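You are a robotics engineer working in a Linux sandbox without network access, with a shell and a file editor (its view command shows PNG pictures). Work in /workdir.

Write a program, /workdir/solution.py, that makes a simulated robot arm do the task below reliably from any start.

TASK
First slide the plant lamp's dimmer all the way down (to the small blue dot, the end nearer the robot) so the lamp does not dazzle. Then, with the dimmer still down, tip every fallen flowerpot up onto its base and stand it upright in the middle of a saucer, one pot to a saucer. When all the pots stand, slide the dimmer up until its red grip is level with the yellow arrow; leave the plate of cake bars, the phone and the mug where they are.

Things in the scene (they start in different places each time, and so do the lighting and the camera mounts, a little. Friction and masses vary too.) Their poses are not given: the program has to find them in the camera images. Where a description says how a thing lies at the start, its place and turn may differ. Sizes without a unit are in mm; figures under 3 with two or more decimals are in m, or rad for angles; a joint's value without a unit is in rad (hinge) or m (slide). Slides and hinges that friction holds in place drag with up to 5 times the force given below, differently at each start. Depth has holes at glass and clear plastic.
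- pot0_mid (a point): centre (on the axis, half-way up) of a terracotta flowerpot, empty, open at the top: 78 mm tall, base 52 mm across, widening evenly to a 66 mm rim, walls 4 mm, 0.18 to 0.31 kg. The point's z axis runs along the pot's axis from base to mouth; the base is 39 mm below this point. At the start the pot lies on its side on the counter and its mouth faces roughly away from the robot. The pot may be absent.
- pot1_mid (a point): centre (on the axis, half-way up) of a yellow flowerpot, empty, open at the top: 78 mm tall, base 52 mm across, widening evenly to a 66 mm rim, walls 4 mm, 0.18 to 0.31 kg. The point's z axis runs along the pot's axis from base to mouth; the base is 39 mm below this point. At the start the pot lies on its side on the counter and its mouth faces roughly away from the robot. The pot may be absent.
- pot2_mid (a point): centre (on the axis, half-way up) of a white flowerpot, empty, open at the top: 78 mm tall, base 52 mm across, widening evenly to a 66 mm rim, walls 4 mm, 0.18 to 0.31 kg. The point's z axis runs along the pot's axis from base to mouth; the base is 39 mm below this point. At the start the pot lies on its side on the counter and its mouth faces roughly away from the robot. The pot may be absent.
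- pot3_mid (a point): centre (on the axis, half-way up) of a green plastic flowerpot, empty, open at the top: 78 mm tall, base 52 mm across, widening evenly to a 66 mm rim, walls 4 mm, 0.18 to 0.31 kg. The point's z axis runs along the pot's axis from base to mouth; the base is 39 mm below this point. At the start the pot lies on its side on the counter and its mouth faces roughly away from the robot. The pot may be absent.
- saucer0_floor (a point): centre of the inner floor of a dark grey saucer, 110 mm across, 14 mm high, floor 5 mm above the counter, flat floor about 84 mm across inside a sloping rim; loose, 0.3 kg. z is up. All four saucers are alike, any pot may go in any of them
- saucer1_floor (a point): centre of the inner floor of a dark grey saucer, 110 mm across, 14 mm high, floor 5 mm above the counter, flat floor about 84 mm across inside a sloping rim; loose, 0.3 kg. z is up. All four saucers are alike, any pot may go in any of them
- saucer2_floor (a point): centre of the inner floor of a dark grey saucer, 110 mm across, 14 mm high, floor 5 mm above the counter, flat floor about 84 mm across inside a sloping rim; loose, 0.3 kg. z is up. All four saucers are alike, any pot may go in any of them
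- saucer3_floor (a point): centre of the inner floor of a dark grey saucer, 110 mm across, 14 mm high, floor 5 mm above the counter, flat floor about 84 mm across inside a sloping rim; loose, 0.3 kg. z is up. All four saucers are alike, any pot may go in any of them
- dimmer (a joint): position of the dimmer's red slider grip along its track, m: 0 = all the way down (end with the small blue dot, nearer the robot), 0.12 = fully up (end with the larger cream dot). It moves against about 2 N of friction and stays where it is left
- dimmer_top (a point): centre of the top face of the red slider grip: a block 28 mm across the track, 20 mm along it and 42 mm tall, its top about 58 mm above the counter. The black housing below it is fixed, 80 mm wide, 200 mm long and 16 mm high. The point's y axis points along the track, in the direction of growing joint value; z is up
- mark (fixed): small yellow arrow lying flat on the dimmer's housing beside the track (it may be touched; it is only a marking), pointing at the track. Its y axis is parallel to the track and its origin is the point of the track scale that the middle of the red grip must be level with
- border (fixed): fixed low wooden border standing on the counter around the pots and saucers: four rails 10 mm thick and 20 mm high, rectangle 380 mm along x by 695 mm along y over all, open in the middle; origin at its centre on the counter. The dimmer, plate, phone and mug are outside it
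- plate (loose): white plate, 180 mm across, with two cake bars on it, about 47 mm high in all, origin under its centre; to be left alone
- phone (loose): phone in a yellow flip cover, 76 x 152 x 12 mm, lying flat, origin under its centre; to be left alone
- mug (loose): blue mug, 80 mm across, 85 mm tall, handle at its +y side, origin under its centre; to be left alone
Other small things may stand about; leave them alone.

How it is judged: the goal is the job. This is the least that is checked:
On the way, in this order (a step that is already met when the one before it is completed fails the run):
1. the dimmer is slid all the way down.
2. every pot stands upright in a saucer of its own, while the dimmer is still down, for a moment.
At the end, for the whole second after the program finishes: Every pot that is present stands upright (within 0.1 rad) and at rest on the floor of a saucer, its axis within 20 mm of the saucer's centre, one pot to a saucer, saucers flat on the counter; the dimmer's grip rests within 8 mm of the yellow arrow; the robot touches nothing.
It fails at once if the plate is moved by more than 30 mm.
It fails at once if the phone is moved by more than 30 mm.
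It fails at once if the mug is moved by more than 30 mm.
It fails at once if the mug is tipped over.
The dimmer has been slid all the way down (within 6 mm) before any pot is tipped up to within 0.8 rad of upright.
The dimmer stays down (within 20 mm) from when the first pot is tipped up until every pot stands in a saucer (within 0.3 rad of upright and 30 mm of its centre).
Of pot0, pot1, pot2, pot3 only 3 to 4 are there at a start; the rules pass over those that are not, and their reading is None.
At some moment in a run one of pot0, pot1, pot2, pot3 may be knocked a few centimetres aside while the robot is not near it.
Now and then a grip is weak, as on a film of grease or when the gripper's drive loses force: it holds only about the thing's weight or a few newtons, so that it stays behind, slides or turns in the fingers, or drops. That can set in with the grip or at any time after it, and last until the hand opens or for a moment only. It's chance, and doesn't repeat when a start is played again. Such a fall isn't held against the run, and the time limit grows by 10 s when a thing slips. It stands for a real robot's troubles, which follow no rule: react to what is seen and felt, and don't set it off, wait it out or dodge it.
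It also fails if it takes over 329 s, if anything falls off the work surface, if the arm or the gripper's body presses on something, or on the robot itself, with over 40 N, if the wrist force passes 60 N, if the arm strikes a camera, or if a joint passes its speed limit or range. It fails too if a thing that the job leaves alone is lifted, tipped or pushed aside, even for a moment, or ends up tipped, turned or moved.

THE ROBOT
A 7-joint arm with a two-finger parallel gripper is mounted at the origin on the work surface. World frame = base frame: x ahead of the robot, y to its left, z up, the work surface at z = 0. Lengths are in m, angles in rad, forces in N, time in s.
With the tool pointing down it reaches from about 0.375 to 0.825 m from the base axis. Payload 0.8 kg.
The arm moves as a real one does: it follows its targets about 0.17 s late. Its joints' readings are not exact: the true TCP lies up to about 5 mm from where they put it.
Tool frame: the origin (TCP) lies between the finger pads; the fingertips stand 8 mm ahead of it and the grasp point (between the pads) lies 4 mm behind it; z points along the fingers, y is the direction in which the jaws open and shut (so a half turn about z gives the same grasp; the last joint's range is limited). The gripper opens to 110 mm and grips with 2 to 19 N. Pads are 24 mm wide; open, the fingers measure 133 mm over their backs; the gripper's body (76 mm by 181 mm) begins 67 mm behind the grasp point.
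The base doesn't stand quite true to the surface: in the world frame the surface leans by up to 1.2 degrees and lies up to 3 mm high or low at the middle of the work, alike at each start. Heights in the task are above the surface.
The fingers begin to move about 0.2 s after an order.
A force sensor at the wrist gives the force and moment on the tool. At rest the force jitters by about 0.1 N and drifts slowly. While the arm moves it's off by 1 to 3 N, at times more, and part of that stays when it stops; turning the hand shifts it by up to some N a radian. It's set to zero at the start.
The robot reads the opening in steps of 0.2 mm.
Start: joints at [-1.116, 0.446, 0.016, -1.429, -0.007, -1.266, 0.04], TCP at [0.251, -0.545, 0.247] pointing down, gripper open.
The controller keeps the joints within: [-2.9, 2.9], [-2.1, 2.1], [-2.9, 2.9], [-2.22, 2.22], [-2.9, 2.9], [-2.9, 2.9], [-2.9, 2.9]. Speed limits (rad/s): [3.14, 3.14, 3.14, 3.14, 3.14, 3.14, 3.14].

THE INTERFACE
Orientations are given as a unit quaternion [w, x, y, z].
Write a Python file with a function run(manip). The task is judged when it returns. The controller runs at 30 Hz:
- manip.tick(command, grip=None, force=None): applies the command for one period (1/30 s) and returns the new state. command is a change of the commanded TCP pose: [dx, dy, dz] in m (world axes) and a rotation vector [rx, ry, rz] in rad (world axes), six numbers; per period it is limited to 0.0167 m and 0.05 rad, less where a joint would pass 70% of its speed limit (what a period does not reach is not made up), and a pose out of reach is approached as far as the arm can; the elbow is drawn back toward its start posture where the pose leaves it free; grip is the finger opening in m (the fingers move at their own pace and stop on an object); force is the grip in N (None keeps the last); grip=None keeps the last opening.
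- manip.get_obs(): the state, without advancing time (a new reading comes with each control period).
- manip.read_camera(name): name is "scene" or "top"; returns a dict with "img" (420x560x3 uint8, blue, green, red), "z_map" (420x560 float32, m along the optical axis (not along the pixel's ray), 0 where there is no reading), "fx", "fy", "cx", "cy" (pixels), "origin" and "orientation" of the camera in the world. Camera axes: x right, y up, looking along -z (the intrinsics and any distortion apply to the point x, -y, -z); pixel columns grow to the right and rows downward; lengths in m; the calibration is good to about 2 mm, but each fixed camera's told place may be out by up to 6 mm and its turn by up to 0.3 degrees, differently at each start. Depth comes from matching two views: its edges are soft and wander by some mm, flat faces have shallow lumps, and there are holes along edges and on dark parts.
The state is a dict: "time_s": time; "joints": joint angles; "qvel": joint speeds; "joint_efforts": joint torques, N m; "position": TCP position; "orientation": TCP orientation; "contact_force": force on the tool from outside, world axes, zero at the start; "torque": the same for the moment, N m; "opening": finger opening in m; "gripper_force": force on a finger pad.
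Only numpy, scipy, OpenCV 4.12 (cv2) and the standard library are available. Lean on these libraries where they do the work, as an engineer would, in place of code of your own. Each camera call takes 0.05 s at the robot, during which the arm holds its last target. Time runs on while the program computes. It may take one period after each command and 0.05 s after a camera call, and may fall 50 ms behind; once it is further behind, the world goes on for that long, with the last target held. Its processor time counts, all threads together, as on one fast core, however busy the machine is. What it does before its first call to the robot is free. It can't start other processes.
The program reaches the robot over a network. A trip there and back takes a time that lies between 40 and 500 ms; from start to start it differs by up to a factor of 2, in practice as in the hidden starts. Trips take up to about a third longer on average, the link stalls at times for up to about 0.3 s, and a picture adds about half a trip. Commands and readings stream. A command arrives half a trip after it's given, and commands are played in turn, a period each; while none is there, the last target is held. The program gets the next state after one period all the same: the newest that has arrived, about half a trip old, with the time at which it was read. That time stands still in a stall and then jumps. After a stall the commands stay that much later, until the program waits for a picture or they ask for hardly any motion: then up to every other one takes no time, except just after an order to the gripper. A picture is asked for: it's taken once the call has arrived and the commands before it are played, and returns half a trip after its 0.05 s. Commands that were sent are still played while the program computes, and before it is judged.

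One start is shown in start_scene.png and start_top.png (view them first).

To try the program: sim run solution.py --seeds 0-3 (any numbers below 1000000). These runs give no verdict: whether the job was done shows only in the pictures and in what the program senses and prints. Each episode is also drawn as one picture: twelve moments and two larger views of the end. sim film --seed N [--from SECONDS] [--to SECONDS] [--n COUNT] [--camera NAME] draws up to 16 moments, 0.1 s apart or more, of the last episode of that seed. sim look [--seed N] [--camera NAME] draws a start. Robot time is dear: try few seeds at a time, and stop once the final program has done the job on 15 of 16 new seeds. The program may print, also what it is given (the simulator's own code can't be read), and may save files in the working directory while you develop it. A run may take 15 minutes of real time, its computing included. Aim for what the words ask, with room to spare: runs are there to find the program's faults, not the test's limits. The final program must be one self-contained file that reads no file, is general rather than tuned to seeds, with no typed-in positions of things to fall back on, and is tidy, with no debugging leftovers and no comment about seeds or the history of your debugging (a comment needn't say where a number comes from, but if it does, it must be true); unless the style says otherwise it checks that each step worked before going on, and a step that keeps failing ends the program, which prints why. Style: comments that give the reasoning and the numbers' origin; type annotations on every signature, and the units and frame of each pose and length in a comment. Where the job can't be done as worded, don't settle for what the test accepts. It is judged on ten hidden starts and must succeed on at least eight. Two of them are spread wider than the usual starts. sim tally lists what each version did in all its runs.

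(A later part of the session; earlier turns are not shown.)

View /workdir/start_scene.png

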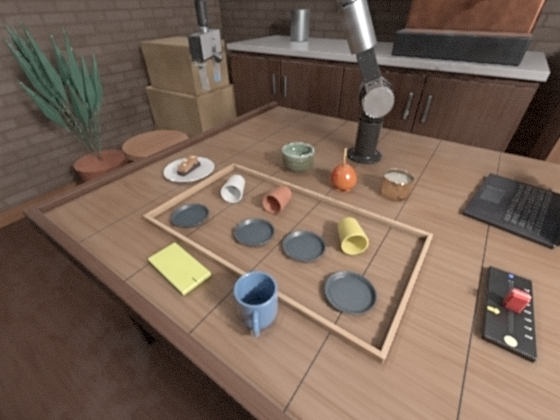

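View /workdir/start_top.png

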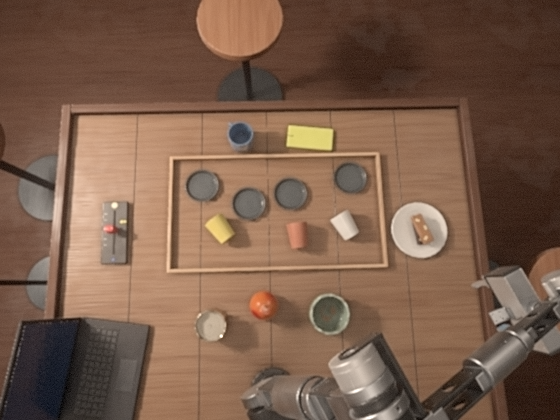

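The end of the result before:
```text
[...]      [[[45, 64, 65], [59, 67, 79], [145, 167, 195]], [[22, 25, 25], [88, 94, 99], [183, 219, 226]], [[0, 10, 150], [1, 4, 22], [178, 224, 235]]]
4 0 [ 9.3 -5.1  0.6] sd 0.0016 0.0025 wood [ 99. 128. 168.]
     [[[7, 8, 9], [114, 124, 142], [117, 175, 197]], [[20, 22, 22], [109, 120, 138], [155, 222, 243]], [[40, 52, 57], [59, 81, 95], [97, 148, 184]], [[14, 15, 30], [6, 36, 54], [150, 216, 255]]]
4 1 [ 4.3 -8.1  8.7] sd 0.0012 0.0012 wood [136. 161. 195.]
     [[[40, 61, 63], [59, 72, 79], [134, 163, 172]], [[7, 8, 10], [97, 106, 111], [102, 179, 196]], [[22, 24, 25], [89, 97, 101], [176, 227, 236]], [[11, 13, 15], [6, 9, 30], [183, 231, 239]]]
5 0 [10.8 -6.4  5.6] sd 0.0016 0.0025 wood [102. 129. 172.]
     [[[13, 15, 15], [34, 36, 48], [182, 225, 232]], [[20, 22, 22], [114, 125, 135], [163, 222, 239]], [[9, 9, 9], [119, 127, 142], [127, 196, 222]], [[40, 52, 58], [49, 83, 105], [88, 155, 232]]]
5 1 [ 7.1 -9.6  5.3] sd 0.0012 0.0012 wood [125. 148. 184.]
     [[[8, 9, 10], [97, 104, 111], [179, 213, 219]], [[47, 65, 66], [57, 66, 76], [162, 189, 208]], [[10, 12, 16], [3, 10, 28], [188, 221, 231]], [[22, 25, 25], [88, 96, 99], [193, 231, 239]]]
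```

```bash
cd /workdir; cat > solution.py <<'E'
"""Dim the plant lamp, stand the fallen flowerpots in the saucers, set the lamp to its mark.

The program is one loop: park the arm out of view, survey the counter, do the one thing that
is due next. Every step is thus checked by the survey after it, and a pot that was dropped or
knocked is simply one more pot that does not stand in a saucer yet.

A fallen pot is gripped across its middle with the hand leaning about 45 degrees over its
mouth. Swinging the hand to about 45 degrees the other way stands the pot up, and the wide
gripper body stays off the counter at both ends of the swing.

Units are m, rad, N and s. Frames:
  world    the robot's base frame, in which it reports and takes commands.
  counter  the world levelled so that the counter top is z = 0. Used unless stated otherwise.
  hand     the tool's axes, with the origin at the grasp point between the pads.
A Pose is [x, y, z, yaw, tilt]: the grasp point in the counter frame, the hand's heading about
z, and the angle by which the fingers point away from straight down toward that heading.
The jaws always open horizontally, across the heading.
"""
from __future__ import annotations

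from collections import Counter
from dataclasses import dataclass, field
from itertools import product
from typing import Any, Callable, Iterator

import cv2
import numpy as np
from scipy import ndimage
from scipy.optimize import least_squares
from scipy.spatial import cKDTree
from scipy.spatial.transform import Rotation

Array = np.ndarray
Pose = np.ndarray
State = dict[str, Any]

cv2.setNumThreads(1)  # the time of all threads is charged to the run, so more gain nothing

# Sizes of the things (m), from the task description.
POT_HALF_HEIGHT, POT_BASE_RADIUS, POT_RIM_RADIUS, POT_WALL = 0.039, 0.026, 0.033, 0.004
SAUCER_RADIUS, SAUCER_HEIGHT, SAUCER_FLOOR, SAUCER_COUNT = 0.055, 0.014, 0.005, 4
BORDER_HALF, RAIL_WIDTH, RAIL_HEIGHT = np.array([0.190, 0.3475]), 0.010, 0.020
HOUSING_HALF, HOUSING_HEIGHT = np.array([0.100, 0.040]), 0.016
SLIDER_LENGTH, SLIDER_TOP, TRAVEL = 0.020, 0.058, 0.120
MIN_POTS = 3
# A cone lying on its side raises its axis by its taper (rad).
LYING_PITCH = float(np.arctan2(POT_RIM_RADIUS - POT_BASE_RADIUS, 2 * POT_HALF_HEIGHT))
# Pot colours as OpenCV (hue, saturation, value) bounds around what the two cameras showed.
POT_COLOURS = {
    "terracotta": ((0, 75, 50), (12, 255, 255)),
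    "yellow": ((18, 72, 70), (32, 255, 255)),
    "green": ((35, 48, 40), (85, 255, 255)),
    "white": ((0, 0, 105), (180, 58, 255)),
}

# The arm (m): offset from each joint to the next, and the joints' axes. Fitted to logged joint
# angles and TCP poses, which they reproduce to 0.1 mm.
LINKS = np.array([[0, 0, 0], [0, 0.0644, 0.2302], [0, 0, 0], [0, -0.0504, 0.4682],
                  [0, 0, 0], [0, -0.035, 0.4156], [0, 0, 0]])
AXES = np.array([[0, 0, 1], [0, 1, 0], [0, 0, 1], [0, -1, 0],
                 [0, 0, 1], [0, -1, 0], [0, 0, 1]], float)
WRIST_TO_TCP = 0.281
JOINT_LIMITS = np.array([2.9, 2.1, 2.9, 2.22, 2.9, 2.9, 2.9])  # rad, either way
JOINT_SPEED = 0.7 * 3.14  # rad/s; the controller drops the part of a command that needs more
PERIOD = 1 / 30
GRASP_TO_TCP = 0.004
# Boxes (low corner, high corner; m, hand frame) that must stay clear. The body is as described;
# the bracket on its -x side and the neck up to the wrist were measured in depth pictures.
HAND_BOXES = np.array([[[-0.038, -0.091, -0.162], [0.038, 0.091, -0.067]],
                       [[-0.064, -0.015, -0.106], [-0.020, 0.015, -0.070]],
                       [[-0.040, -0.040, -0.310], [0.040, 0.040, -0.162]]])
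# The body's housing as the cameras see it (m, hand frame), fitted to depth pictures.
VISIBLE_BODY = np.array([[-0.0207, -0.0905, -0.160], [0.0207, 0.0905, -0.060]])

# Heights of the grasp point (m). The tallest things under the hand's way are the mug (85 mm)
# and the standing pots (83 mm); a leaning finger hangs 17 mm below the grasp point.
TRANSIT_HEIGHT, HOVER_HEIGHT = 0.19, 0.125
CARRY_HEIGHTS = (0.095, 0.125, 0.16)  # the lowest that is clear is used: a dropped pot stays near
# Mean speeds (m/s). A touch is felt about 0.3 s late, so the hand slows where it may touch.
FAST, CARRY, CAREFUL, CREEP = 0.30, 0.14, 0.05, 0.010
TURN_SPEED = 0.8  # rad/s
POT_GRIP, SLIDER_GRIP = 19.0, 12.0  # N
MAX_TRIES = 6  # of any one step

# Acceptance by the cameras: about half of what the task allows, the rest is for their error.
CENTRED, DOWN_TOLERANCE, MARK_TOLERANCE = 0.011, 0.004, 0.004  # m
UPRIGHT = 0.12  # rad; a pot this near the middle of a flat floor cannot rest at a small tilt


class Failure(Exception):
    """The job cannot go on; the message says why."""


class Setback(Exception):
    """A step went wrong, but may be tried again after a new survey."""


# ------------------------------------------------------------------------------------ geometry

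def from_quaternion(wxyz: Array) -> Array:
    """Rotation matrix of a [w, x, y, z] quaternion."""
    return Rotation.from_quat(np.roll(wxyz, -1)).as_matrix()


def wrap(angle: Array | float) -> Array:
    """The same angle (rad) within -pi..pi."""
    return (np.asarray(angle) + np.pi) % (2 * np.pi) - np.pi


def direction(yaw: Array | float, pitch: Array | float) -> Array:
    """Unit vector(s) with this heading and this angle above the horizontal (rad)."""
    yaw, pitch = np.broadcast_arrays(yaw, pitch)
    return np.stack([np.cos(pitch) * np.cos(yaw), np.cos(pitch) * np.sin(yaw), np.sin(pitch)], -1)


def hand_axes(pose: Pose) -> Array:
    """Rotation matrices, hand to counter frame, of one pose or of an array of poses."""
    yaw, tilt = pose[..., 3], pose[..., 4]
    return np.stack([direction(yaw, tilt), direction(yaw - np.pi / 2, 0.0),
                     direction(yaw, tilt - np.pi / 2)], -1)


def at_height(pose: Pose, z: float) -> Pose:
    """The pose moved straight up or down to height z (m)."""
    return np.r_[pose[:2], z, pose[3:]]


def box_distance(points: Array, box: Array) -> Array:
    """Signed distance (m) from points to a (low corner, high corner) box in the same frame."""
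    beyond = np.maximum(box[0] - points, points - box[1])
    return np.linalg.norm(np.maximum(beyond, 0), axis=-1) + np.minimum(beyond.max(-1), 0)


def hand_distances(poses: Array, opening: float, points: Array) -> tuple[Array, Array]:
    """Distances (m) of points (counter frame) to the fingers and to the rest of the hand."""
    local = (points - poses[..., None, :3]) @ hand_axes(poses)
    local[..., 1] = np.abs(local[..., 1])  # the hand is its own mirror image
    finger = np.array([[-0.012, opening / 2, -0.067], [0.012, opening / 2 + 0.012, 0.012]])
    return (box_distance(local, finger),
            np.min([box_distance(local, box) for box in HAND_BOXES], axis=0))


def plane_turn(angle: float) -> Array:
    """2 x 2 matrix whose columns are the x and y axes turned by angle (rad)."""
    return np.array([[np.cos(angle), -np.sin(angle)], [np.sin(angle), np.cos(angle)]])


def levelling(normal: Array) -> Array:
    """The least rotation (matrix) that turns normal onto z."""
    return Rotation.align_vectors([[0, 0, 1]], [normal])[0].as_matrix()


@dataclass
class Pot:
    """A flowerpot: its colour, its centre (m) and its unit axis from base to mouth."""
    name: str
    centre: Array
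    axis: Array

    @property
    def base(self) -> Array:
        """Centre of the base (m)."""
        return self.centre - POT_HALF_HEIGHT * self.axis

    @property
    def depth(self) -> float:
        """How far the lowest point lies below the centre (m)."""
        up, flat = self.axis[2], np.hypot(*self.axis[:2])
        return max(POT_HALF_HEIGHT * up + POT_BASE_RADIUS * flat,
                   -POT_HALF_HEIGHT * up + POT_RIM_RADIUS * flat)

    def surface(self) -> Array:
        """Points (m) about 10 mm apart on the outer wall."""
        share, angle = np.mgrid[0:1:8j, 0:2 * np.pi:21j].reshape(2, -1)
        radius = POT_BASE_RADIUS + share * (POT_RIM_RADIUS - POT_BASE_RADIUS)
        local = np.c_[radius * np.cos(angle), radius * np.sin(angle), share * 2 * POT_HALF_HEIGHT]
        return self.base + local @ levelling(self.axis)

    def misfit(self, seen: Array) -> Array:
        """Distance (m) of each seen point from the face of the pot that its camera can see.

        A row of seen is a point (m) followed by the vector from it to its camera.
        """
        offset, to_camera = seen[:, :3] - self.centre, seen[:, 3:]
        along = offset @ self.axis
        outward = offset - along[:, None] * self.axis
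        radius = np.linalg.norm(outward, axis=1) + 1e-9
        point = np.c_[radius, along]
        view = np.c_[(to_camera * outward).sum(1) / radius, to_camera @ self.axis]
        # The section through the middle of floor and wall, as (radius, height) corners.
        skin = POT_WALL / 2
        corners = np.array([[0, skin - POT_HALF_HEIGHT],
                            [POT_BASE_RADIUS - skin, skin - POT_HALF_HEIGHT],
                            [POT_RIM_RADIUS - skin, POT_HALF_HEIGHT]])
        distances = []
        for start, end in zip(corners, corners[1:]):
            length = np.linalg.norm(end - start)
            tangent = (end - start) / length
            normal = np.array([tangent[1], -tangent[0]])
            run_along = (point - start) @ tangent
            distances.append(np.hypot((point - start) @ normal - skin * np.sign(view @ normal),
                                      run_along - np.clip(run_along, 0, length)))
        return np.minimum(*distances)


@dataclass
class Rectangle:
    """A rectangle on the counter: its centre (x, y in m) and the heading of its x axis (rad)."""
    centre: Array
    angle: float

    def local(self, points: Array) -> Array:
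        """The x, y of counter-frame points in the rectangle's own axes (m)."""
        return (points[..., :2] - self.centre) @ plane_turn(self.angle)

    def place(self, local: Array) -> Array:
        """The counter-frame x, y of points given in the rectangle's own axes (m)."""
        return self.centre + local @ plane_turn(self.angle).T

    def outside(self, points: Array, half: Array) -> Array:
        """How far points lie outside these half sizes (m); negative inside."""
        return (np.abs(self.local(points)) - half).max(-1)


# ---------------------------------------------------------------------------------- perception

def ground_grid(centre: Array, half: Array, step: float) -> Array:
    """An image of x, y places (m), step apart, within half of centre."""
    counts = np.ceil(half / step)
    return centre + step * np.stack(np.meshgrid(*(np.arange(-n, n + 1) for n in counts),
                                                indexing="ij"), -1)


# Where things are looked for: ahead of the robot, somewhat more than the arm can reach.
WORKSPACE_CENTRE, WORKSPACE_HALF = np.array([0.56, 0.0]), np.array([0.34, 0.76])


class View:
    """A colour and depth picture, with a 3D point for each pixel."""

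    def __init__(self, shots: list[dict[str, Any]], turn: Array, shift: Array) -> None:
        """Merge shots of a still scene; turn (matrix) and shift (m) correct the camera's pose."""
        shot = shots[0]
        self.focal, self.middle = np.array([shot["fx"], shot["fy"]]), np.array([shot["cx"], shot["cy"]])
        self.axes = turn @ from_quaternion(shot["orientation"]) * [1, -1, -1]  # right, down, ahead
        self.origin = turn @ shot["origin"] + shift
        self.image = np.mean([s["img"] for s in shots], axis=0, dtype=np.float32)
        self.hsv = cv2.cvtColor(self.image.astype(np.uint8), cv2.COLOR_BGR2HSV)
        depths = np.array([s["z_map"] for s in shots])
        depth = depths.sum(0) / np.maximum((depths > 0).sum(0), 1).astype(np.float32)
        smooth = cv2.medianBlur(depth, 3)
        # Lone outliers would be phantom obstacles in mid-air.
        self.valid = (depth > 0) & (np.abs(depth - smooth) < 0.006)
        rows, columns = np.indices(depth.shape)
        rays = np.dstack([(np.dstack([columns, rows]) - self.middle) / self.focal, np.ones(depth.shape)])
        self.points = (rays * smooth[..., None]) @ self.axes.T + self.origin

    def sample(self, layer: Array, grid: Array, height: float) -> Array:
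        """A per-pixel layer as it looks laid on the level plane at height (m); nan out of view."""
        local = (np.dstack([grid, np.full(grid.shape[:2], height)]) - self.origin) @ self.axes
        pixels = (local[..., :2] / local[..., 2:] * self.focal + self.middle).astype(np.float32)
        return cv2.remap(layer.astype(np.float32), pixels, None, cv2.INTER_LINEAR, borderValue=np.nan)

    def darkness(self) -> Array:
        """Per pixel, +1 on dark grey and -1 on wood. Going by tint keeps shadows out of it."""
        blue, _, red = cv2.split(cv2.GaussianBlur(self.image, (3, 3), 0.7))
        tint = (red - blue) / (red + blue + 1)
        wood = self.valid & (np.abs(self.points[..., 2]) < 0.004)
        grey = np.clip(3 * (0.6 - tint / np.median(tint[wood])), -1, 1)
        return np.where(red < np.median(red[wood]), grey, -1)  # glare is grey too, but bright


def fit_counter(view: View) -> tuple[Array, Array]:
    """The counter's upward normal and a point on it (m), in the frame of the view's points."""
    points = view.points[view.valid][::3]
    points = points[(np.abs(points[:, :2] - WORKSPACE_CENTRE) < WORKSPACE_HALF).all(1)]
    terms = np.c_[points[:, :2] - WORKSPACE_CENTRE, np.ones(len(points))]
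    plane = np.zeros(3)
    for band in (0.03, 0.01, 0.005, 0.003, 0.003):  # narrow down onto the largest flat face
        near = np.abs(terms @ plane - points[:, 2]) < band
        plane = np.linalg.lstsq(terms[near], points[near, 2], rcond=None)[0]
    normal = np.r_[-plane[:2], 1]
    return normal / np.linalg.norm(normal), np.r_[WORKSPACE_CENTRE, plane[2]]


def match_rectangle(evidence: Array, grid: Array, half: Array, angles: Array,
                    pattern: Callable[[Array], Array]) -> tuple[Rectangle, float]:
    """The place and heading at which a rectangular pattern best fits the evidence, and the fit.

    pattern gives the evidence expected at a distance (m) outside the rectangle's half sizes.
    """
    step = grid[1, 0, 0] - grid[0, 0, 0]
    patch = ground_grid(np.zeros(2), np.full(2, np.linalg.norm(half) + 0.02), step)
    best = (Rectangle(np.zeros(2), 0.0), -np.inf)
    for angle in angles:
        kernel = pattern(Rectangle(np.zeros(2), angle).outside(patch, half)).astype(np.float32)
        score = cv2.filter2D(np.nan_to_num(evidence), -1, kernel / np.abs(kernel).sum(),
                             borderType=cv2.BORDER_CONSTANT)
        peak = np.unravel_index(score.argmax(), score.shape)
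        if score[peak] > best[1]:
            best = (Rectangle(grid[peak], float(angle)), float(score[peak]))
    return best


def filled(outside: Array) -> Array:
    """Pattern of a solid shape: +1 within it, -1 in a 12 mm band around it."""
    return np.clip(-outside / 0.002, -1, 1) * (outside < 0.012)


def find_border(top: View) -> Rectangle:
    """The border, by the height of its rails."""
    grid = ground_grid(WORKSPACE_CENTRE, WORKSPACE_HALF, 0.005)
    raised = top.valid & (np.abs(top.points[..., 2] - RAIL_HEIGHT) < 0.012)
    border, fit = match_rectangle(top.sample(raised, grid, RAIL_HEIGHT), grid, BORDER_HALF,
                                  np.radians(np.arange(-12, 12.1, 1)),
                                  lambda outside: np.abs(outside + RAIL_WIDTH / 2) < RAIL_WIDTH / 2)
    if fit < 0.4:
        raise Failure("the border is not to be seen")
    return border


def find_housing(top: View, border: Rectangle) -> Rectangle:
    """The dimmer's housing; its x axis runs up the track, away from the robot."""
    dark = np.where(top.points[..., 2] > 0.006, top.darkness(), -1)
    grid = ground_grid(WORKSPACE_CENTRE, WORKSPACE_HALF, 0.005)
    # A box's outline is centred on its middle, so it is matched at half its height.
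    evidence = np.where(border.outside(grid, BORDER_HALF) > 0,
                        top.sample(dark, grid, HOUSING_HEIGHT / 2), np.float32(-1))
    rough, _ = match_rectangle(evidence, grid, HOUSING_HALF, np.radians(np.arange(-60, 61, 6)), filled)
    grid = ground_grid(rough.centre, np.full(2, 0.14), 0.001)
    housing, fit = match_rectangle(top.sample(top.darkness(), grid, HOUSING_HEIGHT / 2), grid,
                                   HOUSING_HALF + 0.002,  # the side faces widen the outline
                                   rough.angle + np.radians(np.arange(-5, 5.1, 0.5)), filled)
    if fit < 0.4:
        raise Failure("the dimmer is not to be seen")
    return housing


def locate_on_track(view: View, housing: Rectangle, strength: Array, height: float,
                    zone: Callable[[Array], Array], least: float) -> Array | None:
    """Centre (m, housing axes) of the strongest patch in a zone of the housing, or None.

    The patch lies at height (m); one weaker than least, or cut by the picture's edge, is no find.
    """
    local = ground_grid(np.zeros(2), HOUSING_HALF + 0.02, 0.001)
    layer = view.sample(strength, housing.place(local), height)
    weight = np.nan_to_num(layer) * zone(local)
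    if weight.max() < least:
        return None
    labels, _ = ndimage.label(weight > max(0.4 * weight.max(), 0.6 * least))
    patch = labels == np.bincount(labels[labels > 0], weight[labels > 0]).argmax()
    if np.isnan(layer[ndimage.binary_dilation(patch, iterations=3)]).any():
        return None
    return local[patch].mean(0)


def find_slider(view: View, housing: Rectangle) -> Array | None:
    """Middle of the red grip (m, housing axes), from the middle of its outline."""
    blue, green, red = cv2.split(view.image)
    # Wood is reddish too, but has more green than blue. The ratio is alike in light and shade.
    redness = np.clip((red - green - 1.5 * np.abs(green - blue)) / (red + 30), 0, 0.25)
    return locate_on_track(view, housing, redness, (HOUSING_HEIGHT + SLIDER_TOP) / 2,
                           lambda local: np.abs(local[..., 1]) < 0.035, 0.12)


def find_arrow(view: View, housing: Rectangle) -> Array | None:
    """Middle of the yellow arrow (m, housing axes); the zone leaves out the cream dot and the wood."""
    blue, green, red = cv2.split(view.image)
    return locate_on_track(view, housing, (green - blue) - 0.7 * np.maximum(red - green, 0), HOUSING_HEIGHT,
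                           lambda local: (np.abs(local[..., 0]) < TRAVEL / 2 + 0.01)
                           & (np.abs(np.abs(local[..., 1]) - 0.024) < 0.012), 10.0)


def find_saucers(view: View, border: Rectangle) -> Array:
    """Centres (x, y in m) of the saucers in view. Pixels on pots count neither way."""
    step = 0.0015
    grid = ground_grid(border.centre, BORDER_HALF + 0.05, step)
    dark = np.where(view.points[..., 2] < RAIL_HEIGHT + 0.006, view.darkness(), 0)
    evidence = np.nan_to_num(view.sample(dark, grid, SAUCER_HEIGHT - 0.002))
    patch = ground_grid(np.zeros(2), np.full(2, SAUCER_RADIUS + 0.015), step)
    outside = np.linalg.norm(patch, axis=-1) - SAUCER_RADIUS
    kernel = (filled(outside) * (outside > -0.020)).astype(np.float32)  # a pot hides the middle
    score = cv2.filter2D(evidence, -1, kernel / np.abs(kernel).sum())
    score[border.outside(grid, BORDER_HALF) > -SAUCER_RADIUS] = 0
    centres = []
    while len(centres) < SAUCER_COUNT and score.max() > 0.3:
        centres.append(grid[np.unravel_index(score.argmax(), score.shape)])
        score[np.linalg.norm(grid - centres[-1], axis=-1) < 1.7 * SAUCER_RADIUS] = 0
    return np.array(centres).reshape(-1, 2)


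def pot_points(views: list[View], name: str, allowed: Callable[[Array], Array]) -> Array:
    """The densest pot-sized clump of allowed points in a pot's colour, as rows for Pot.misfit."""
    rows = []
    for view in views:
        # Only what is higher than the rails, whose wood is close to terracotta in colour.
        points = view.points[view.valid & (cv2.inRange(view.hsv, *POT_COLOURS[name]) > 0)
                             & (view.points[..., 2] > RAIL_HEIGHT + 0.005) & (view.points[..., 2] < 0.25)]
        points = points[allowed(points)]
        rows.append(np.c_[points, view.origin - points])
    seen = np.vstack(rows)
    if len(seen) == 0:
        return seen
    tree = cKDTree(seen[:, :3])
    probes = seen[::5, :3]
    core = probes[tree.query_ball_point(probes, 0.04, return_length=True).argmax()]
    core = seen[tree.query_ball_point(core, 0.06), :3].mean(0)
    return seen[tree.query_ball_point(core, 0.065, return_sorted=True)]


def fit_pot(name: str, seen: Array) -> Pot | None:
    """The pose of a pot that explains the seen points, or None if they are no pot."""
    if len(seen) < 100:  # a pot in plain view gives several hundred
        return None
    seen = seen[::len(seen) // 400 + 1]

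    def pot_at(x: Array) -> Pot:
        """x is the centre (m) and a vector along the axis, scaled like a length."""
        return Pot(name, x[:3], x[3:] / np.linalg.norm(x[3:]))

    def residuals(x: Array) -> Array:
        """Misfits (m), and terms against sinking into the counter and a drifting axis length."""
        pot = pot_at(x)
        sunk = max(pot.depth - pot.centre[2] - 0.002, 0)
        return np.r_[pot.misfit(seen), np.full(20, sunk), np.linalg.norm(x[3:]) - POT_HALF_HEIGHT]

    # Which end is the mouth is not known beforehand, so the fit starts from all around.
    middle = seen[:, :3].mean(0) - [0, 0, 0.015]
    axes = [*direction(np.arange(6) * np.pi / 3, LYING_PITCH), np.array([0, 0, 1]), np.array([0, 0, -1])]
    fits = [least_squares(residuals, np.r_[middle, POT_HALF_HEIGHT * axis], loss="soft_l1",
                          f_scale=0.002, x_scale=0.01, max_nfev=12) for axis in axes]
    best = least_squares(residuals, min(fits, key=lambda fit: fit.cost).x, loss="cauchy",
                         f_scale=0.002, x_scale=0.01, max_nfev=25)
    pot = pot_at(best.x)
    return pot if np.mean(pot.misfit(seen) < 0.004) > 0.65 else None


def raised_points(views: list[View], border: Rectangle) -> Array:
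    """One point (m) per 7 mm cube of whatever stands in or near the border."""
    points = np.vstack([view.points[view.valid & (np.abs(view.points[..., 2] - 0.105) < 0.095)]
                        for view in views])
    points = points[border.outside(points, BORDER_HALF) < 0.16]
    cubes = np.round(points / 0.007) @ [1e6, 1e3, 1]
    _, first, count = np.unique(cubes, return_index=True, return_counts=True)
    return points[first[count > 1]]


@dataclass
class Scene:
    """What one survey found (counter frame, m)."""
    border: Rectangle
    pots: list[Pot]
    saucers: Array  # x, y of each centre
    clutter: Array  # points on everything but the pots
    slider: Array  # middle of the red grip in the housing's axes

    def stands(self, pot: Pot) -> bool:
        """Whether the pot stands upright in the middle of a saucer."""
        return bool(pot.axis[2] > np.cos(UPRIGHT)
                    and np.linalg.norm(self.saucers - pot.base[:2], axis=1).min() < CENTRED)

    def obstacles(self, moved: Pot) -> Array:
        """Points (m) on everything but the pot that is being moved."""
        return np.vstack([self.clutter, *(pot.surface() for pot in self.pots if pot.name != moved.name)])


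class Eyes:
    """The two cameras, levelled on the counter and registered to each other."""

    def __init__(self, manip: Any) -> None:
        """Calibrate, and find the fixed things. The arm must be out of view, as at the start."""
        self.manip = manip
        self.corrections = {name: (np.eye(3), np.zeros(3)) for name in ("top", "scene")}
        normals = []
        for name, view in zip(self.corrections, self.look(1)):
            normal, point = fit_counter(view)
            turn = levelling(normal)
            self.corrections[name] = (turn, np.r_[point[:2], 0] - turn @ point)
            normals.append(normal)
        self.counter_normal = np.mean(normals, axis=0)  # world frame

        top, scene = self.look(3)
        self.border = find_border(top)
        self.housing = find_housing(top, self.border)
        from_top, from_scene = find_saucers(top, self.border), find_saucers(scene, self.border)
        gaps = (from_top[:, None] - from_scene).reshape(-1, 2)
        gaps = gaps[np.linalg.norm(gaps, axis=1) < 0.03]
        if len(gaps) < 2:
            raise Failure("the two cameras do not show the same saucers")
        turn, shift = self.corrections["scene"]
        self.corrections["scene"] = (turn, shift + np.r_[np.median(gaps, axis=0), 0])

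        # What stands outside the border now is never taken for a pot, whatever its colour.
        others = raised_points([top, scene], self.border)
        self.bystanders = cKDTree(others[(self.border.outside(others, BORDER_HALF) > 0.01)
                                         & (others[:, 2] > RAIL_HEIGHT + 0.005)])

    def look(self, shots: int) -> list[View]:
        """The top and the scene view, each averaged over some shots against the noise."""
        return [View([self.manip.read_camera(name) for _ in range(shots)], *correction)
                for name, correction in self.corrections.items()]

    def may_be_pot(self, points: Array) -> Array:
        """Which points (m) lie where a pot that is not in the hand can be."""
        near = (self.border.outside(points, BORDER_HALF) < 0.14) & (points[:, 2] < 0.10)
        near[near] = self.bystanders.query(points[near])[0] > 0.015
        return near

    def survey(self) -> tuple[Scene, Array | None]:
        """The scene, and the arrow (m, housing axes) if it shows. The arm must be parked."""
        views = self.look(2)
        fits = [fit_pot(name, pot_points(views, name, self.may_be_pot)) for name in POT_COLOURS]
        pots = [pot for pot in fits if pot is not None]
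        clutter = raised_points(views, self.border)
        for pot in pots:  # the model replaces the pot's own points with their blurred edges
            clutter = clutter[cKDTree(pot.surface()).query(clutter)[0] > 0.011]
            clutter = clutter[np.linalg.norm(clutter - pot.centre, axis=1) > POT_HALF_HEIGHT + 0.008]
        saucers, slider = find_saucers(views[0], self.border), find_slider(views[0], self.housing)
        if slider is None or len(saucers) == 0:
            raise Setback("the dimmer's grip or the saucers are not to be seen")
        return Scene(self.border, pots, saucers, clutter, slider), find_arrow(views[0], self.housing)

    def hand_error(self, pose: Pose) -> Array:
        """Where the scene camera sees the hand, less where the joints put it (m)."""
        view, axes = self.look(2)[1], hand_axes(pose)
        local = (view.points[view.valid] - pose[:3]) @ axes
        # The body's upper corners only: the neck, the bracket and the fingers are not in the box.
        local = local[(box_distance(local, VISIBLE_BODY) < 0.022)
                      & (np.abs(local[:, 1]) > 0.04) & (local[:, 2] < -0.095)]
        if len(local) < 200:
            raise Failure("the scene camera does not see the hand")
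        fit = least_squares(lambda error: box_distance(local - error, VISIBLE_BODY), np.zeros(3),
                            loss="soft_l1", f_scale=0.001, x_scale=0.01)
        return axes @ fit.x

    def confirm(self, pots: list[Pot]) -> None:
        """Raise a Setback if a pot, as far as the arm leaves it in view, has been knocked aside."""
        views = self.look(1)
        for pot in pots:
            seen = pot_points(views, pot.name, self.may_be_pot)
            if len(seen) > 100 and np.mean(pot.misfit(seen) < 0.005) < 0.7:
                raise Setback(f"the {pot.name} pot has moved since the survey")

    def held_pot(self, name: str, pose: Pose, opening: float) -> Pot | None:
        """The pot between the fingers of a hand at pose, if enough of it shows."""
        def in_hand(points: Array) -> Array:
            """Which points (m) are near the grasp point but not on the hand."""
            fingers, body = hand_distances(pose, opening, points)
            return (np.linalg.norm(points - pose[:3], axis=1) < 0.075) & (fingers > 0.005) & (body > 0)

        return fit_pot(name, pot_points(self.look(1), name, in_hand))


# -------------------------------------------------------------------------------------- motion

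def trajectory(start: Pose, goal: Pose, speed: float) -> Array:
    """One pose per period from start to goal, on an arc about the base, at a mean speed (m/s)."""
    ends = np.array([[np.hypot(*p[:2]), np.arctan2(p[1], p[0]), *p[2:]] for p in (start, goal)])
    change = ends[1] - ends[0]
    length = np.linalg.norm(change[:3] * [1, ends[:, 0].mean(), 1])
    # Leaning outward straightens the wrist, and a straight wrist cannot follow a change of
    # heading without a wide swing of the elbow. So a lean outward ends last or is undone first.
    pace = np.ones(5)
    if max(start[4], goal[4]) > 0.3 and abs(change[4]) > 0.3:
        pace[slice(0, 4) if change[4] > 0 else 4] = 1.4
    duration = max(length * pace[0] / speed, np.linalg.norm(change[3:] * pace[3:]) / TURN_SPEED, 0.2)
    share = np.minimum(np.linspace(0, 1, int(duration / PERIOD) + 2)[1:, None] * pace, 1)
    radius, azimuth, *rest = (ends[0] + change * share ** 2 * (3 - 2 * share)).T
    return np.column_stack([radius * np.cos(azimuth), radius * np.sin(azimuth), *rest])


def kinematics(joints: Array) -> tuple[Array, Array, Array]:
    """TCP position (m), rotation matrix and Jacobian for these joint angles, in the world frame."""
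    turn, origins, axes = np.eye(3), [np.zeros(3)], []
    for link, axis, angle in zip(LINKS, AXES, joints):
        origins.append(origins[-1] + turn @ link)
        axes.append(turn @ axis)
        turn = turn @ cv2.Rodrigues(axis * angle)[0]
    tcp = origins[-1] + WRIST_TO_TCP * turn[:, 2]
    return tcp, turn * [-1, -1, 1], np.c_[np.cross(axes, tcp - origins[1:]), axes].T


class Arm:
    """Moves the hand through counter-frame poses."""

    def __init__(self, manip: Any, counter_normal: Array) -> None:
        """counter_normal is the counter's upward direction in the world frame."""
        self.manip = manip
        self.state: State = manip.get_obs()
        self.rest_joints = np.array(self.state["joints"])
        # world = turn @ counter + shift (m); the shift is refined once the hand has been seen.
        self.turn = levelling(counter_normal).T
        self.shift = (np.eye(3) - self.turn) @ np.r_[WORKSPACE_CENTRE, 0]
        self.commanded = self.reading()  # world frame
        heading = self.turn.T @ self.commanded[1][:, 0]
        self.pose: Pose = np.r_[self.position(), np.arctan2(heading[1], heading[0]), 0.0]
        self.park_pose = self.pose.copy()  # the start leaves both cameras a free view

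    def reading(self) -> tuple[Array, Array]:
        """The reported TCP position (m) and rotation matrix, world frame."""
        return np.array(self.state["position"]), from_quaternion(self.state["orientation"])

    def position(self) -> Array:
        """The reported grasp point (m)."""
        tcp, axes = self.reading()
        return (tcp - GRASP_TO_TCP * axes[:, 2] - self.shift) @ self.turn

    def to_world(self, pose: Pose) -> tuple[Array, Array]:
        """TCP position (m) and rotation matrix of a pose, world frame."""
        axes = self.turn @ hand_axes(pose)
        return self.turn @ pose[:3] + self.shift + GRASP_TO_TCP * axes[:, 2], axes

    def register(self, error: Array) -> None:
        """Allow from now on for the hand being seen error (m) away from its reported place."""
        self.shift = self.shift - self.turn @ error
        self.pose = self.pose + np.r_[error, 0, 0]

    def command(self, pose: Pose, **gripper: float) -> None:
        """Aim at pose for one period."""
        tcp, axes = self.to_world(pose)
        turn = Rotation.from_matrix(axes @ self.commanded[1].T).as_rotvec()
        self.state = self.manip.tick(np.r_[tcp - self.commanded[0], turn], **gripper)
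        self.commanded, self.pose = (tcp, axes), pose

    def wait(self, seconds: float) -> None:
        """Hold the pose."""
        for _ in range(round(seconds / PERIOD)):
            self.command(self.pose)

    def force(self) -> Array:
        """Wrist force (N, world axes), averaged over three periods at rest."""
        readings = []
        for _ in range(3):
            self.command(self.pose)
            readings.append(self.state["contact_force"])
        return np.mean(readings, axis=0)

    def move(self, goal: Pose, speed: float, limit: float = 22.0) -> None:
        """Go to goal; back off and raise a Setback if the wrist force changes by limit (N)."""
        before = np.array(self.state["contact_force"])
        passed = [self.pose]
        for pose in trajectory(self.pose, goal, speed):
            self.command(pose)
            passed.append(pose)
            if np.linalg.norm(self.state["contact_force"] - before) > limit:
                for earlier in passed[::-1][1:16]:  # undo half a second, more than the lag
                    self.command(earlier)
                raise Setback("the hand ran into something")

    def settle(self) -> None:
        """Wait in free space until the hand has arrived, making up any motion that was dropped."""
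        for _ in range(3):
            for _ in range(round(1.5 / PERIOD)):  # longer than lag, trip and a stall together
                self.command(self.pose)
                tcp, axes = self.reading()
                if (np.linalg.norm(tcp - self.commanded[0]) < 0.003
                        and np.abs(axes - self.commanded[1]).max() < 0.02
                        and np.abs(self.state["qvel"]).max() < 0.03):
                    return
            # Feed the missing motion in over one second, on top of the unchanged aim.
            missing = np.r_[self.commanded[0] - tcp,
                            Rotation.from_matrix(self.commanded[1] @ axes.T).as_rotvec()]
            for _ in range(30):
                self.state = self.manip.tick(missing / 30)
        raise Setback("the hand does not reach its pose")

    def creep(self, way: Array, distance: float, threshold: float) -> bool:
        """Creep along the unit vector way until something resists with threshold (N).

        Gives up after distance (m). Returns whether it touched; the hand stays where it did.
        """
        before, start, pressed = self.force(), self.pose, 0
        travel = np.arange(0, distance + CREEP * 0.3, CREEP * PERIOD)  # readings are 0.3 s late
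        for gone in np.minimum(travel, distance):
            self.command(start + np.r_[gone * way, 0, 0])
            pressed = pressed + 1 if (before - self.state["contact_force"]) @ way > threshold else 0
            if pressed == 2:  # one reading alone may be noise
                ahead = max((self.pose[:3] - self.position()) @ way, 0)
                self.command(self.pose - np.r_[ahead * way, 0, 0])
                return True
        return False

    def set_fingers(self, opening: float, force: float = POT_GRIP) -> float:
        """Order an opening (m), wait until the fingers stop, and return the opening they have."""
        self.command(self.pose, grip=opening, force=force)
        self.wait(0.5)  # they start 0.2 s after the order, which takes up to a trip
        readings: dict[float, float] = {}
        for _ in range(round(2.5 / PERIOD)):
            self.command(self.pose)
            readings[self.state["time_s"]] = self.state["opening"]  # a stall repeats one reading
            latest = list(readings.values())[-6:]
            done = abs(latest[-1] - opening) < 0.001 or self.state["gripper_force"] > 1.0
            if len(latest) == 6 and np.ptp(latest) < 0.0005 and done:
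                break
        return self.state["opening"]

    def can_follow(self, stops: list[Pose]) -> bool:
        """Whether the joints can take the hand from where it is through these poses.

        Imitates the controller: least joint motion, and a slow pull on the elbow toward its
        start posture (about 2% a period in logged moves).
        """
        joints, stride = np.array(self.state["joints"]), 4
        for start, goal in zip([self.pose, *stops], stops):
            for pose in trajectory(start, goal, CARRY)[::-stride][::-1]:
                tcp, axes, jacobian = kinematics(joints)
                aim, aim_axes = self.to_world(pose)
                error = np.r_[aim - tcp, cv2.Rodrigues(aim_axes @ axes.T)[0].ravel()]
                inverse = jacobian.T @ np.linalg.inv(jacobian @ jacobian.T + 1e-5 * np.eye(6))
                pull = 0.02 * stride * (self.rest_joints - joints) * [0, 1, 1, 1, 1, 1, 0]
                step = inverse @ (error - jacobian @ pull) + pull
                joints = joints + step
                if (np.abs(step).max() > JOINT_SPEED * PERIOD * stride
                        or (np.abs(joints) > JOINT_LIMITS - 0.04).any()
                        or abs(joints[2]) > 0.9):  # the elbow would hang far out to the side
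                    return False
        return True

    def travel(self, goal: Pose) -> None:
        """Take the empty hand to goal over the top of everything."""
        if self.pose[2] < TRANSIT_HEIGHT - 0.03:
            self.move(at_height(self.pose, TRANSIT_HEIGHT), CARRY)
        self.move(at_height(goal, max(goal[2], TRANSIT_HEIGHT)), FAST)
        self.move(goal, CARRY)
        self.settle()


# ------------------------------------------------------------------------------------ planning

@dataclass
class Hold:
    """How a pot sits in the hand."""
    name: str
    offset: Array  # its centre (m, hand frame)
    angle: float  # its axis' pitch above the hand's heading, less the hand's tilt (rad)

    def pot(self, pose: Pose) -> Pot:
        """The pot when the hand is at pose."""
        return Pot(self.name, pose[:3] + hand_axes(pose) @ self.offset,
                   direction(pose[3], pose[4] + self.angle))


@dataclass(order=True)
class Stop:
    """A pose at which to take or leave a pot, and the finger opening there (m). Low cost is good."""
    cost: float
    pose: Pose = field(compare=False)
    opening: float = field(compare=False)


OPENINGS = (0.076, 0.086, 0.098)  # m; a narrow one only where a neighbour leaves no room
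RELAY_COST = 15.0  # laying a pot down to grip it anew ranks with a finger that brushes something


def in_reach(poses: Array) -> Array:
    """A quick test that spares Arm.can_follow the hopeless poses."""
    wrist = poses[:, :3] - WRIST_TO_TCP * hand_axes(poses)[..., 2]
    span = np.linalg.norm(wrist - [0, 0, LINKS[1, 2]], axis=1)
    twist = poses[:, 3] - np.arctan2(wrist[:, 1], wrist[:, 0])
    # The span is 0.40 m with the elbow folded to its limit and 0.88 m with it straight.
    return (span > 0.405) & (span < 0.85) & (np.abs(twist) < 2.75) & (np.abs(poses[:, 4]) < 1.05)


def body_cost(gap: Array) -> Array:
    """Cost of a gap (m) between the hand's body and other things: it must not touch."""
    return np.where(gap < 0.003, np.inf, (np.maximum(0.025 - gap, 0) / 0.007) ** 2)


def finger_cost(gap: Array | float) -> Array:
    """Cost of a gap (m) beside a finger: brushing something is bad, but not ruled out."""
    return (np.maximum(0.014 - gap, 0) / 0.004) ** 2


def rate(poses: Array, costs: Array, obstacles: Array) -> list[Stop]:
    """The usable ones of some poses at one spot, each with its best opening; costs are added."""
    keep = in_reach(poses)
    poses, costs = poses[keep], costs[keep]
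    if len(poses) == 0:
        return []
    # The fingers meet only what is near; the body only that and what is higher than the rails.
    spread = np.linalg.norm(obstacles[:, :2] - poses[0, :2], axis=1)
    obstacles = obstacles[(spread < 0.11) | ((spread < 0.26) & (obstacles[:, 2] > RAIL_HEIGHT + 0.005))]
    near = obstacles[np.linalg.norm(obstacles[:, :2] - poses[0, :2], axis=1) < 0.11]
    near = np.vstack([near, near - [0, 0, 0.02]])  # the fingers come straight down past it all
    costs = costs + body_cost(hand_distances(poses, 0.0, obstacles)[1].min(1, initial=1.0))
    beside = np.array([finger_cost(hand_distances(poses, opening, near)[0].min(1, initial=1.0))
                       + finger_cost(opening / 2 - POT_RIM_RADIUS) for opening in OPENINGS])
    return [Stop(float(cost), pose, OPENINGS[choice])
            for cost, pose, choice in zip(costs + beside.min(0), poses, beside.argmin(0)) if cost < np.inf]


def grasps(pot: Pot, obstacles: Array) -> Iterator[tuple[Stop, Hold]]:
    """Ways to grip a pot across its middle."""
    heading = np.arctan2(pot.axis[1], pot.axis[0])
    if abs(pot.axis[2]) > 0.95:  # on its base or its mouth: round from every side
        yaws = np.arange(-5, 6) * np.pi / 6
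    else:
        yaws = heading + np.array([-np.pi, 0, np.pi])
    # Gripping a little high lets a fingertip pass over a rail that the pot lies against.
    options = np.array(list(product(yaws, np.radians([-55, -48, -41, -34, -20, 0, 20, 45]), (0, 0.007))))
    poses = np.c_[pot.centre + options[:, 2:] * [0, 0, 1], options[:, :2]]
    for stop in rate(poses, 3.0 * (options[:, 2] > 0), obstacles):
        yield stop, hold_of(pot, stop.pose)


def hold_of(pot: Pot, pose: Pose) -> Hold:
    """How the pot sits in a hand at pose."""
    axes = hand_axes(pose)
    axis = pot.axis @ axes
    return Hold(pot.name, (pot.centre - pose[:3]) @ axes, float(np.arctan2(-axis[2], axis[0])))


def resting_pose(hold: Hold, spot: Array, floor: float, yaw: float, pitch: float) -> Pose:
    """The pose that rests the held pot, its axis at yaw and pitch, on a floor (m) at spot (x, y).

    The lower end of a standing pot comes onto the spot, and the middle of a lying one.
    """
    pose = np.array([0, 0, 0, yaw, wrap(pitch - hold.angle)])
    pot = hold.pot(pose)
    anchor = pot.base if pot.axis[2] > 0.7 else pot.centre
    pose[:3] = np.r_[spot - anchor[:2], floor + pot.depth - pot.centre[2]]
    return pose


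def next_grasp(pot: Pot) -> Pose:
    """The usual grasp of a lying pot: leaning 45 degrees over its mouth."""
    return np.r_[pot.centre, np.arctan2(pot.axis[1], pot.axis[0]), -np.pi / 4]


def saucer_stops(scene: Scene, hold: Hold, obstacles: Array) -> list[Stop]:
    """Ways to stand the held pot in a free saucer."""
    others = [pot for pot in scene.pots if pot.name != hold.name]
    # A pot let go up to 0.2 rad askew rights itself: it would tip over only at about 0.6 rad.
    options = np.array(list(product([0, -0.15, 0.15, -0.5, 0.5, -0.9, 0.9, -1.4, 1.4, -2.0, 2.0],
                                    [0, -0.2, 0.2])))
    stops = []
    for saucer in scene.saucers:
        standing = Pot(hold.name, np.r_[saucer, SAUCER_FLOOR + POT_HALF_HEIGHT], np.array([0, 0, 1.0]))
        tall = obstacles[obstacles[:, 2] > RAIL_HEIGHT + 0.005]
        if np.linalg.norm(tall[:, :2] - saucer, axis=1).min(initial=1.0) < POT_RIM_RADIUS + 0.005:
            continue
        # Once it stands there, it should not be in the way of picking up the others.
        blocking = sum(min(float(body_cost(hand_distances(next_grasp(pot), 0.0, standing.surface())[1].min())),
                           RELAY_COST) for pot in others if not scene.stands(pot))
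        poses = np.array([resting_pose(hold, saucer, SAUCER_FLOOR, np.arctan2(saucer[1], saucer[0]) + turn,
                                       np.pi / 2 + askew) for turn, askew in options])
        costs = blocking + 2 * np.abs(options[:, 0]) + 25 * np.abs(options[:, 1]) + 2 * poses[:, 4] ** 2
        stops += rate(poses, costs, obstacles)
    return stops


def relay_stops(scene: Scene, hold: Hold, obstacles: Array) -> list[Stop]:
    """Ways to lay the held pot on a free spot, such that the usual grasp works there."""
    spots = scene.border.place(ground_grid(np.zeros(2), BORDER_HALF, 0.035)).reshape(-1, 2)
    room = np.minimum(cKDTree(obstacles[:, :2]).query(spots)[0],
                      np.linalg.norm(spots[:, None] - scene.saucers, axis=2).min(1) - SAUCER_RADIUS)
    room[scene.border.outside(spots, BORDER_HALF) > 0] = 0
    stops = []
    for _ in range(4):  # the roomiest few spots, well apart
        spot = spots[room.argmax()]
        if room.max() < POT_HALF_HEIGHT + 0.008:
            break
        room[np.linalg.norm(spots - spot, axis=1) < 0.06] = 0
        outward = np.arctan2(spot[1], spot[0])
        poses, costs = [], []
        # The mouth lies ahead of the hand's heading or, with the pitch mirrored, behind it.
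        for turn, flip in product([0, -0.6, 0.6, -1.2, 1.2], [0, -np.pi, np.pi]):
            pose = resting_pose(hold, spot, 0.0, outward + turn + flip,
                                np.pi - LYING_PITCH if flip else LYING_PITCH)
            after = rate(next_grasp(hold.pot(pose))[None], np.zeros(1), obstacles) if in_reach(pose[None])[0] else []
            poses.append(pose)
            costs.append(RELAY_COST + 2 * abs(turn) + (after[0].cost if after else 2 * RELAY_COST))
        stops += rate(np.array(poses), np.array(costs), obstacles)
    return stops


def carry_height(start: Pose, goal: Pose, hold: Hold, obstacles: Array) -> float:
    """The lowest carrying height (m) at which hand and pot pass everything by 15 mm."""
    tree = cKDTree(obstacles)
    for height in CARRY_HEIGHTS[:-1]:
        poses = trajectory(at_height(start, height), at_height(goal, height), CARRY)[::-6]
        swept = np.vstack([hold.pot(pose).surface() for pose in poses])
        hand = np.minimum(*hand_distances(poses, 2 * POT_RIM_RADIUS, obstacles[obstacles[:, 2] > 0.04]))
        if min(tree.query(swept)[0].min(), hand.min(initial=1.0)) > 0.015:
            return height
    return CARRY_HEIGHTS[-1]


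def carry_route(start: Pose, goal: Pose, hold: Hold, obstacles: Array) -> list[Pose]:
    """Straight up from start, across, and straight down to goal."""
    height = carry_height(start, goal, hold, obstacles)
    return [at_height(start, height), at_height(goal, height), goal]


def plan_move(arm: Arm, scene: Scene, tries: Counter[str]) -> tuple[Stop, Hold, list[Pose]]:
    """Choose the next pot: its grasp, how it will sit in the hand, and the route to carry it."""
    options = []
    for find_stops in (saucer_stops, relay_stops):
        for pot in scene.pots:
            if scene.stands(pot):
                continue
            obstacles = scene.obstacles(pot)
            # Grasps that hold the pot at one angle share their set-downs: keep the best two.
            by_angle: dict[int, list[tuple[Stop, Hold]]] = {}
            for grasp, hold in sorted(grasps(pot, obstacles), key=lambda pair: pair[0]):
                by_angle.setdefault(round(hold.angle / 0.1), []).append((grasp, hold))
            for alike in by_angle.values():
                for stop, (grasp, hold) in product(find_stops(scene, alike[0][1], obstacles), alike[:2]):
                    # A short carry is a short time in which to lose the pot; and a pot that has
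                    # given trouble waits, since moving the others may make room for it.
                    cost = (grasp.cost + stop.cost + 2 * grasp.pose[4] ** 2 + 3 * tries[pot.name]
                            + 8 * np.linalg.norm(stop.pose[:2] - grasp.pose[:2]))
                    options.append((cost, grasp, hold, stop, obstacles))
        options.sort(key=lambda option: option[0])
        for cost, grasp, hold, stop, obstacles in options[:40]:
            if find_stops is saucer_stops and cost > 2 * RELAY_COST:
                break  # see first whether going by way of a free spot is better
            route = carry_route(grasp.pose, stop.pose, hold, obstacles)
            if arm.can_follow([at_height(grasp.pose, TRANSIT_HEIGHT), grasp.pose, *route]):
                return grasp, hold, route
    raise Setback("no way was found to grip and set down any of the remaining pots")


def plan_set_down(arm: Arm, scene: Scene, hold: Hold, obstacles: Array) -> tuple[Stop, list[Pose]] | None:
    """The best set-down for the pot as it now sits in the hand, and the route there."""
    for find_stops in (saucer_stops, relay_stops):
        stops = sorted(find_stops(scene, hold, obstacles),
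                       key=lambda stop: stop.cost + 100 * np.linalg.norm(stop.pose[:2] - arm.pose[:2])
                       + 3 * abs(stop.pose[3] - arm.pose[3]))
        for stop in stops[:15]:
            route = carry_route(arm.pose, stop.pose, hold, obstacles)
            if arm.can_follow(route):
                return stop, route
    return None


# ------------------------------------------------------------------------------------- actions

def check_grip(arm: Arm, name: str) -> None:
    """Raise a Setback unless the fingers stand about a pot's width apart."""
    if not 2 * POT_BASE_RADIUS - 0.006 < arm.state["opening"] < 2 * POT_RIM_RADIUS + 0.008:
        raise Setback(f"the {name} pot is not in the fingers")


def pick_up(arm: Arm, eyes: Eyes, scene: Scene, grasp: Stop, name: str) -> None:
    """Come down over the pot, if nothing has moved since the survey, and grip it."""
    arm.command(arm.pose, grip=grasp.opening, force=POT_GRIP)
    arm.travel(at_height(grasp.pose, HOVER_HEIGHT))
    eyes.confirm(scene.pots)
    arm.move(grasp.pose, CAREFUL, limit=9.0)
    arm.wait(0.2)
    arm.set_fingers(0.0)
    check_grip(arm, name)


def line_up(arm: Arm, eyes: Eyes, scene: Scene, hold: Hold, route: list[Pose]) -> Stop:
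    """Carry the pot over its place, and correct for how it is seen to sit in the fingers."""
    obstacles = scene.obstacles(hold.pot(arm.pose))
    for _ in range(3):
        for pose in route[:-1]:
            arm.move(pose, CARRY)
            check_grip(arm, hold.name)
        arm.settle()
        pot = eyes.held_pot(hold.name, arm.pose, arm.state["opening"])
        arm.wait(PERIOD)
        check_grip(arm, hold.name)
        if pot is not None:  # hidden by the hand, it is taken to sit as before
            hold = hold_of(pot, arm.pose)
        plan = plan_set_down(arm, scene, hold, obstacles)
        if plan is None:
            # It has turned too far to be set down tidily: lower it as it is, to be gripped anew.
            pot = hold.pot(arm.pose)
            return Stop(0.0, at_height(arm.pose, arm.pose[2] - pot.centre[2] + pot.depth + SAUCER_FLOOR), OPENINGS[1])
        stop, route = plan
        change = stop.pose - arm.pose
        if np.linalg.norm(change[:2]) < 0.025 and np.abs(change[3:]).max() < 0.25:
            return stop  # after a larger correction the pot may have slid again: look once more
    arm.move(route[0], CARRY)
    arm.move(route[1], CARRY)
    return stop


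def set_down(arm: Arm, stop: Stop) -> None:
    """Lower the pot until it is felt to rest, and let go."""
    margin = 0.007  # m; more than the error in the pot's measured height
    arm.move(at_height(stop.pose, arm.pose[2]), CAREFUL)
    arm.move(at_height(stop.pose, stop.pose[2] + margin), CAREFUL, limit=9.0)
    arm.wait(0.3)
    arm.creep(np.array([0, 0, -1.0]), 2 * margin, 2.5)
    arm.set_fingers(stop.opening)
    arm.move(at_height(arm.pose, HOVER_HEIGHT), CARRY)


def slide_dimmer(arm: Arm, housing: Rectangle, slider: Array, target: float | None) -> None:
    """Take the grip at slider (m, housing axes) to target along the track, or to the lower stop.

    The jaws close along the track, so the pads push the grip and do not rely on friction.
    """
    def over(along: float) -> Pose:
        """The pose that holds the grip's upper half at this place along the track (m)."""
        return np.r_[housing.place(np.array([along, slider[1]])), SLIDER_TOP - 0.014,
                     housing.angle + np.pi / 2, 0.0]

    wide = SLIDER_LENGTH + 0.03
    arm.command(arm.pose, grip=wide, force=SLIDER_GRIP)
    arm.travel(at_height(over(slider[0]), SLIDER_TOP + 0.035))
    arm.move(over(slider[0]), CAREFUL, limit=9.0)
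    if abs(arm.set_fingers(0.0, SLIDER_GRIP) - SLIDER_LENGTH) > 0.005:
        raise Setback("the dimmer's grip is not in the fingers")
    if target is None:
        arm.move(over(-TRAVEL / 2 + 0.006), CAREFUL)
        arm.wait(0.3)
        # The drag is up to 10 N, so only a force well above that is the stop.
        arm.creep(-direction(housing.angle, 0.0), 0.014, 13.0)
    else:
        arm.move(over(target), CAREFUL)
    arm.wait(0.4)
    arm.set_fingers(wide, SLIDER_GRIP)
    arm.move(at_height(arm.pose, HOVER_HEIGHT), CARRY)


def withdraw(arm: Arm) -> None:
    """After a setback: let go of whatever is between the fingers, and rise clear."""
    arm.set_fingers(max(arm.state["opening"], OPENINGS[1]) if arm.state["opening"] < 0.07 else arm.state["opening"])
    arm.move(at_height(arm.pose, max(arm.pose[2], HOVER_HEIGHT)), CAREFUL, limit=35.0)


class Job:
    """Keeps track of the task from one survey to the next."""

    def __init__(self, manip: Any) -> None:
        """Calibrate the cameras against the counter, each other and the hand."""
        self.eyes = Eyes(manip)
        self.arm = Arm(manip, self.eyes.counter_normal)
        self.tries: Counter[str] = Counter()
        self.pot_count = MIN_POTS  # the most that any survey has shown
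        self.marks: list[float] = []  # the arrow's place along the track (m), as seen so far
        self.aim: float | None = None  # where along the track the hand last left the grip (m)
        self.dimmed = False

    def attempt(self, step: str) -> None:
        """Count a try at a step, and end the job if the step keeps failing."""
        self.tries[step] += 1
        if self.tries[step] > MAX_TRIES:
            raise Failure(f"'{step}' has not worked in {MAX_TRIES} tries")
        print(f"{self.arm.state['time_s']:5.1f} s: {step}")

    def register_hand(self) -> None:
        """Show the scene camera three faces of the hand, above the middle of the border.

        Camera and joint errors add up to about 10 mm, which is all the room between close pots.
        """
        to_camera = self.eyes.look(1)[1].origin[:2] - self.eyes.border.centre
        self.arm.travel(np.r_[self.eyes.border.centre, TRANSIT_HEIGHT - 0.03,
                              np.arctan2(to_camera[1], to_camera[0]) - np.pi / 4, 0.0])
        self.arm.register(self.eyes.hand_error(np.r_[self.arm.position(), self.arm.pose[3:]]))

    def step(self) -> bool:
        """Survey, and do the one thing that is due. Returns True once all is seen to be done."""
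        arm, eyes = self.arm, self.eyes
        scene, arrow = eyes.survey()
        self.pot_count = max(self.pot_count, len(scene.pots))
        is_down = scene.slider[0] < -TRAVEL / 2 + DOWN_TOLERANCE
        if is_down and arrow is not None:  # the grip is then too far off to hide or shade it
            self.marks.append(float(arrow[0]))
        if not self.tries["slide the dimmer down"]:
            self.register_hand()

        if not all(map(scene.stands, scene.pots)) or not self.marks:
            if is_down and self.tries["slide the dimmer down"]:
                grasp, hold, route = plan_move(arm, scene, self.tries)
                self.attempt(hold.name)
                pick_up(arm, eyes, scene, grasp, hold.name)
                set_down(arm, line_up(arm, eyes, scene, hold, route))
            else:
                self.attempt("slide the dimmer down")
                slide_dimmer(arm, eyes.housing, scene.slider, None)
                self.aim = None
            return False
        if len(scene.pots) < self.pot_count:
            raise Setback("a pot is not to be seen")
        mark = float(np.median(self.marks))
        if abs(scene.slider[0] - mark) < MARK_TOLERANCE:
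            return True
        self.attempt("slide the dimmer to the arrow")
        # After a near miss, aim off by as much as the grip was seen to miss.
        miss = scene.slider[0] - mark
        self.aim = self.aim - miss if self.aim is not None and abs(miss) < 0.012 else mark
        slide_dimmer(arm, eyes.housing, scene.slider, self.aim)
        return False


def run(manip: Any) -> None:
    """Do the task; if it cannot be done, say why and stop."""
    try:
        job = Job(manip)
        while True:
            try:
                if job.step():
                    print("done: every pot stands in a saucer and the dimmer is at its arrow")
                    return
            except Setback as setback:
                job.attempt(f"recover: {setback}")
                withdraw(job.arm)
            job.arm.travel(job.arm.park_pose)
    except (Failure, Setback) as reason:
        print(f"stopped: {reason}")
E
cat > dev/off.py <<'E'
import sys,pickle,time,numpy as np,cv2
sys.path.insert(0,'/workdir')
import solution as S
from collections import Counter
np.set_printoptions(precision=3,suppress=True,linewidth=170)
s0=pickle.load(open('data/kin.pkl','rb'))[0][0][1]
class M:
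    def __init__(s,k): s.d=pickle.load(open(f'data/cap{k}.pkl','rb'));s.i=0
    def read_camera(s,n): s.i+=1; return [c for m,c in s.d if m==n][s.i%3]
    def get_obs(s): return s0
if __name__=='__main__':
  for k in range(6):
    m=M(k);t=time.process_time();e=S.Eyes(m);t1=time.process_time();sc,ar=e.survey();t2=time.process_time()
    print(k,e.border,e.housing,'slider',sc.slider*1e3,'arrow',ar if ar is None else ar*1e3,len(sc.clutter))
    v=e.look(2);print('  scene cam: slider',S.find_slider(v[1],e.housing),S.find_arrow(v[1],e.housing), [c[1] for c in e.corrections.values()])
    a,b=sc.saucers,S.find_saucers(v[1],e.border);print('  saucers',a.ravel(),[(b[np.linalg.norm(b-x,axis=1).argmin()]-x)*1e3 for x in a])
    for p in sc.pots:
        seen=S.pot_points(v,p.name,e.may_be_pot);print('  ',p,len(seen),np.mean(p.misfit(seen)<.004).round(2),round(p.centre[2]-p.depth,4))
    arm=S.Arm(m,e.counter_normal)
    while True:
        t3=time.process_time()
        if all(map(sc.stands,sc.pots)):break
        g,h,r=S.plan_move(arm,sc,Counter());print('   plan',h.name,g,r[1],round(time.process_time()-t3,2))
        sc.pots=[p if p.name!=h.name else h.pot(r[-1]) for p in sc.pots]
        for p in sc.pots:
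            if p.axis[2]>.95:p.axis=np.array([0,0,1.])
    print('  time',t1-t,t2-t1)
E
OMP_NUM_THREADS=1 python3 dev/off.py
```

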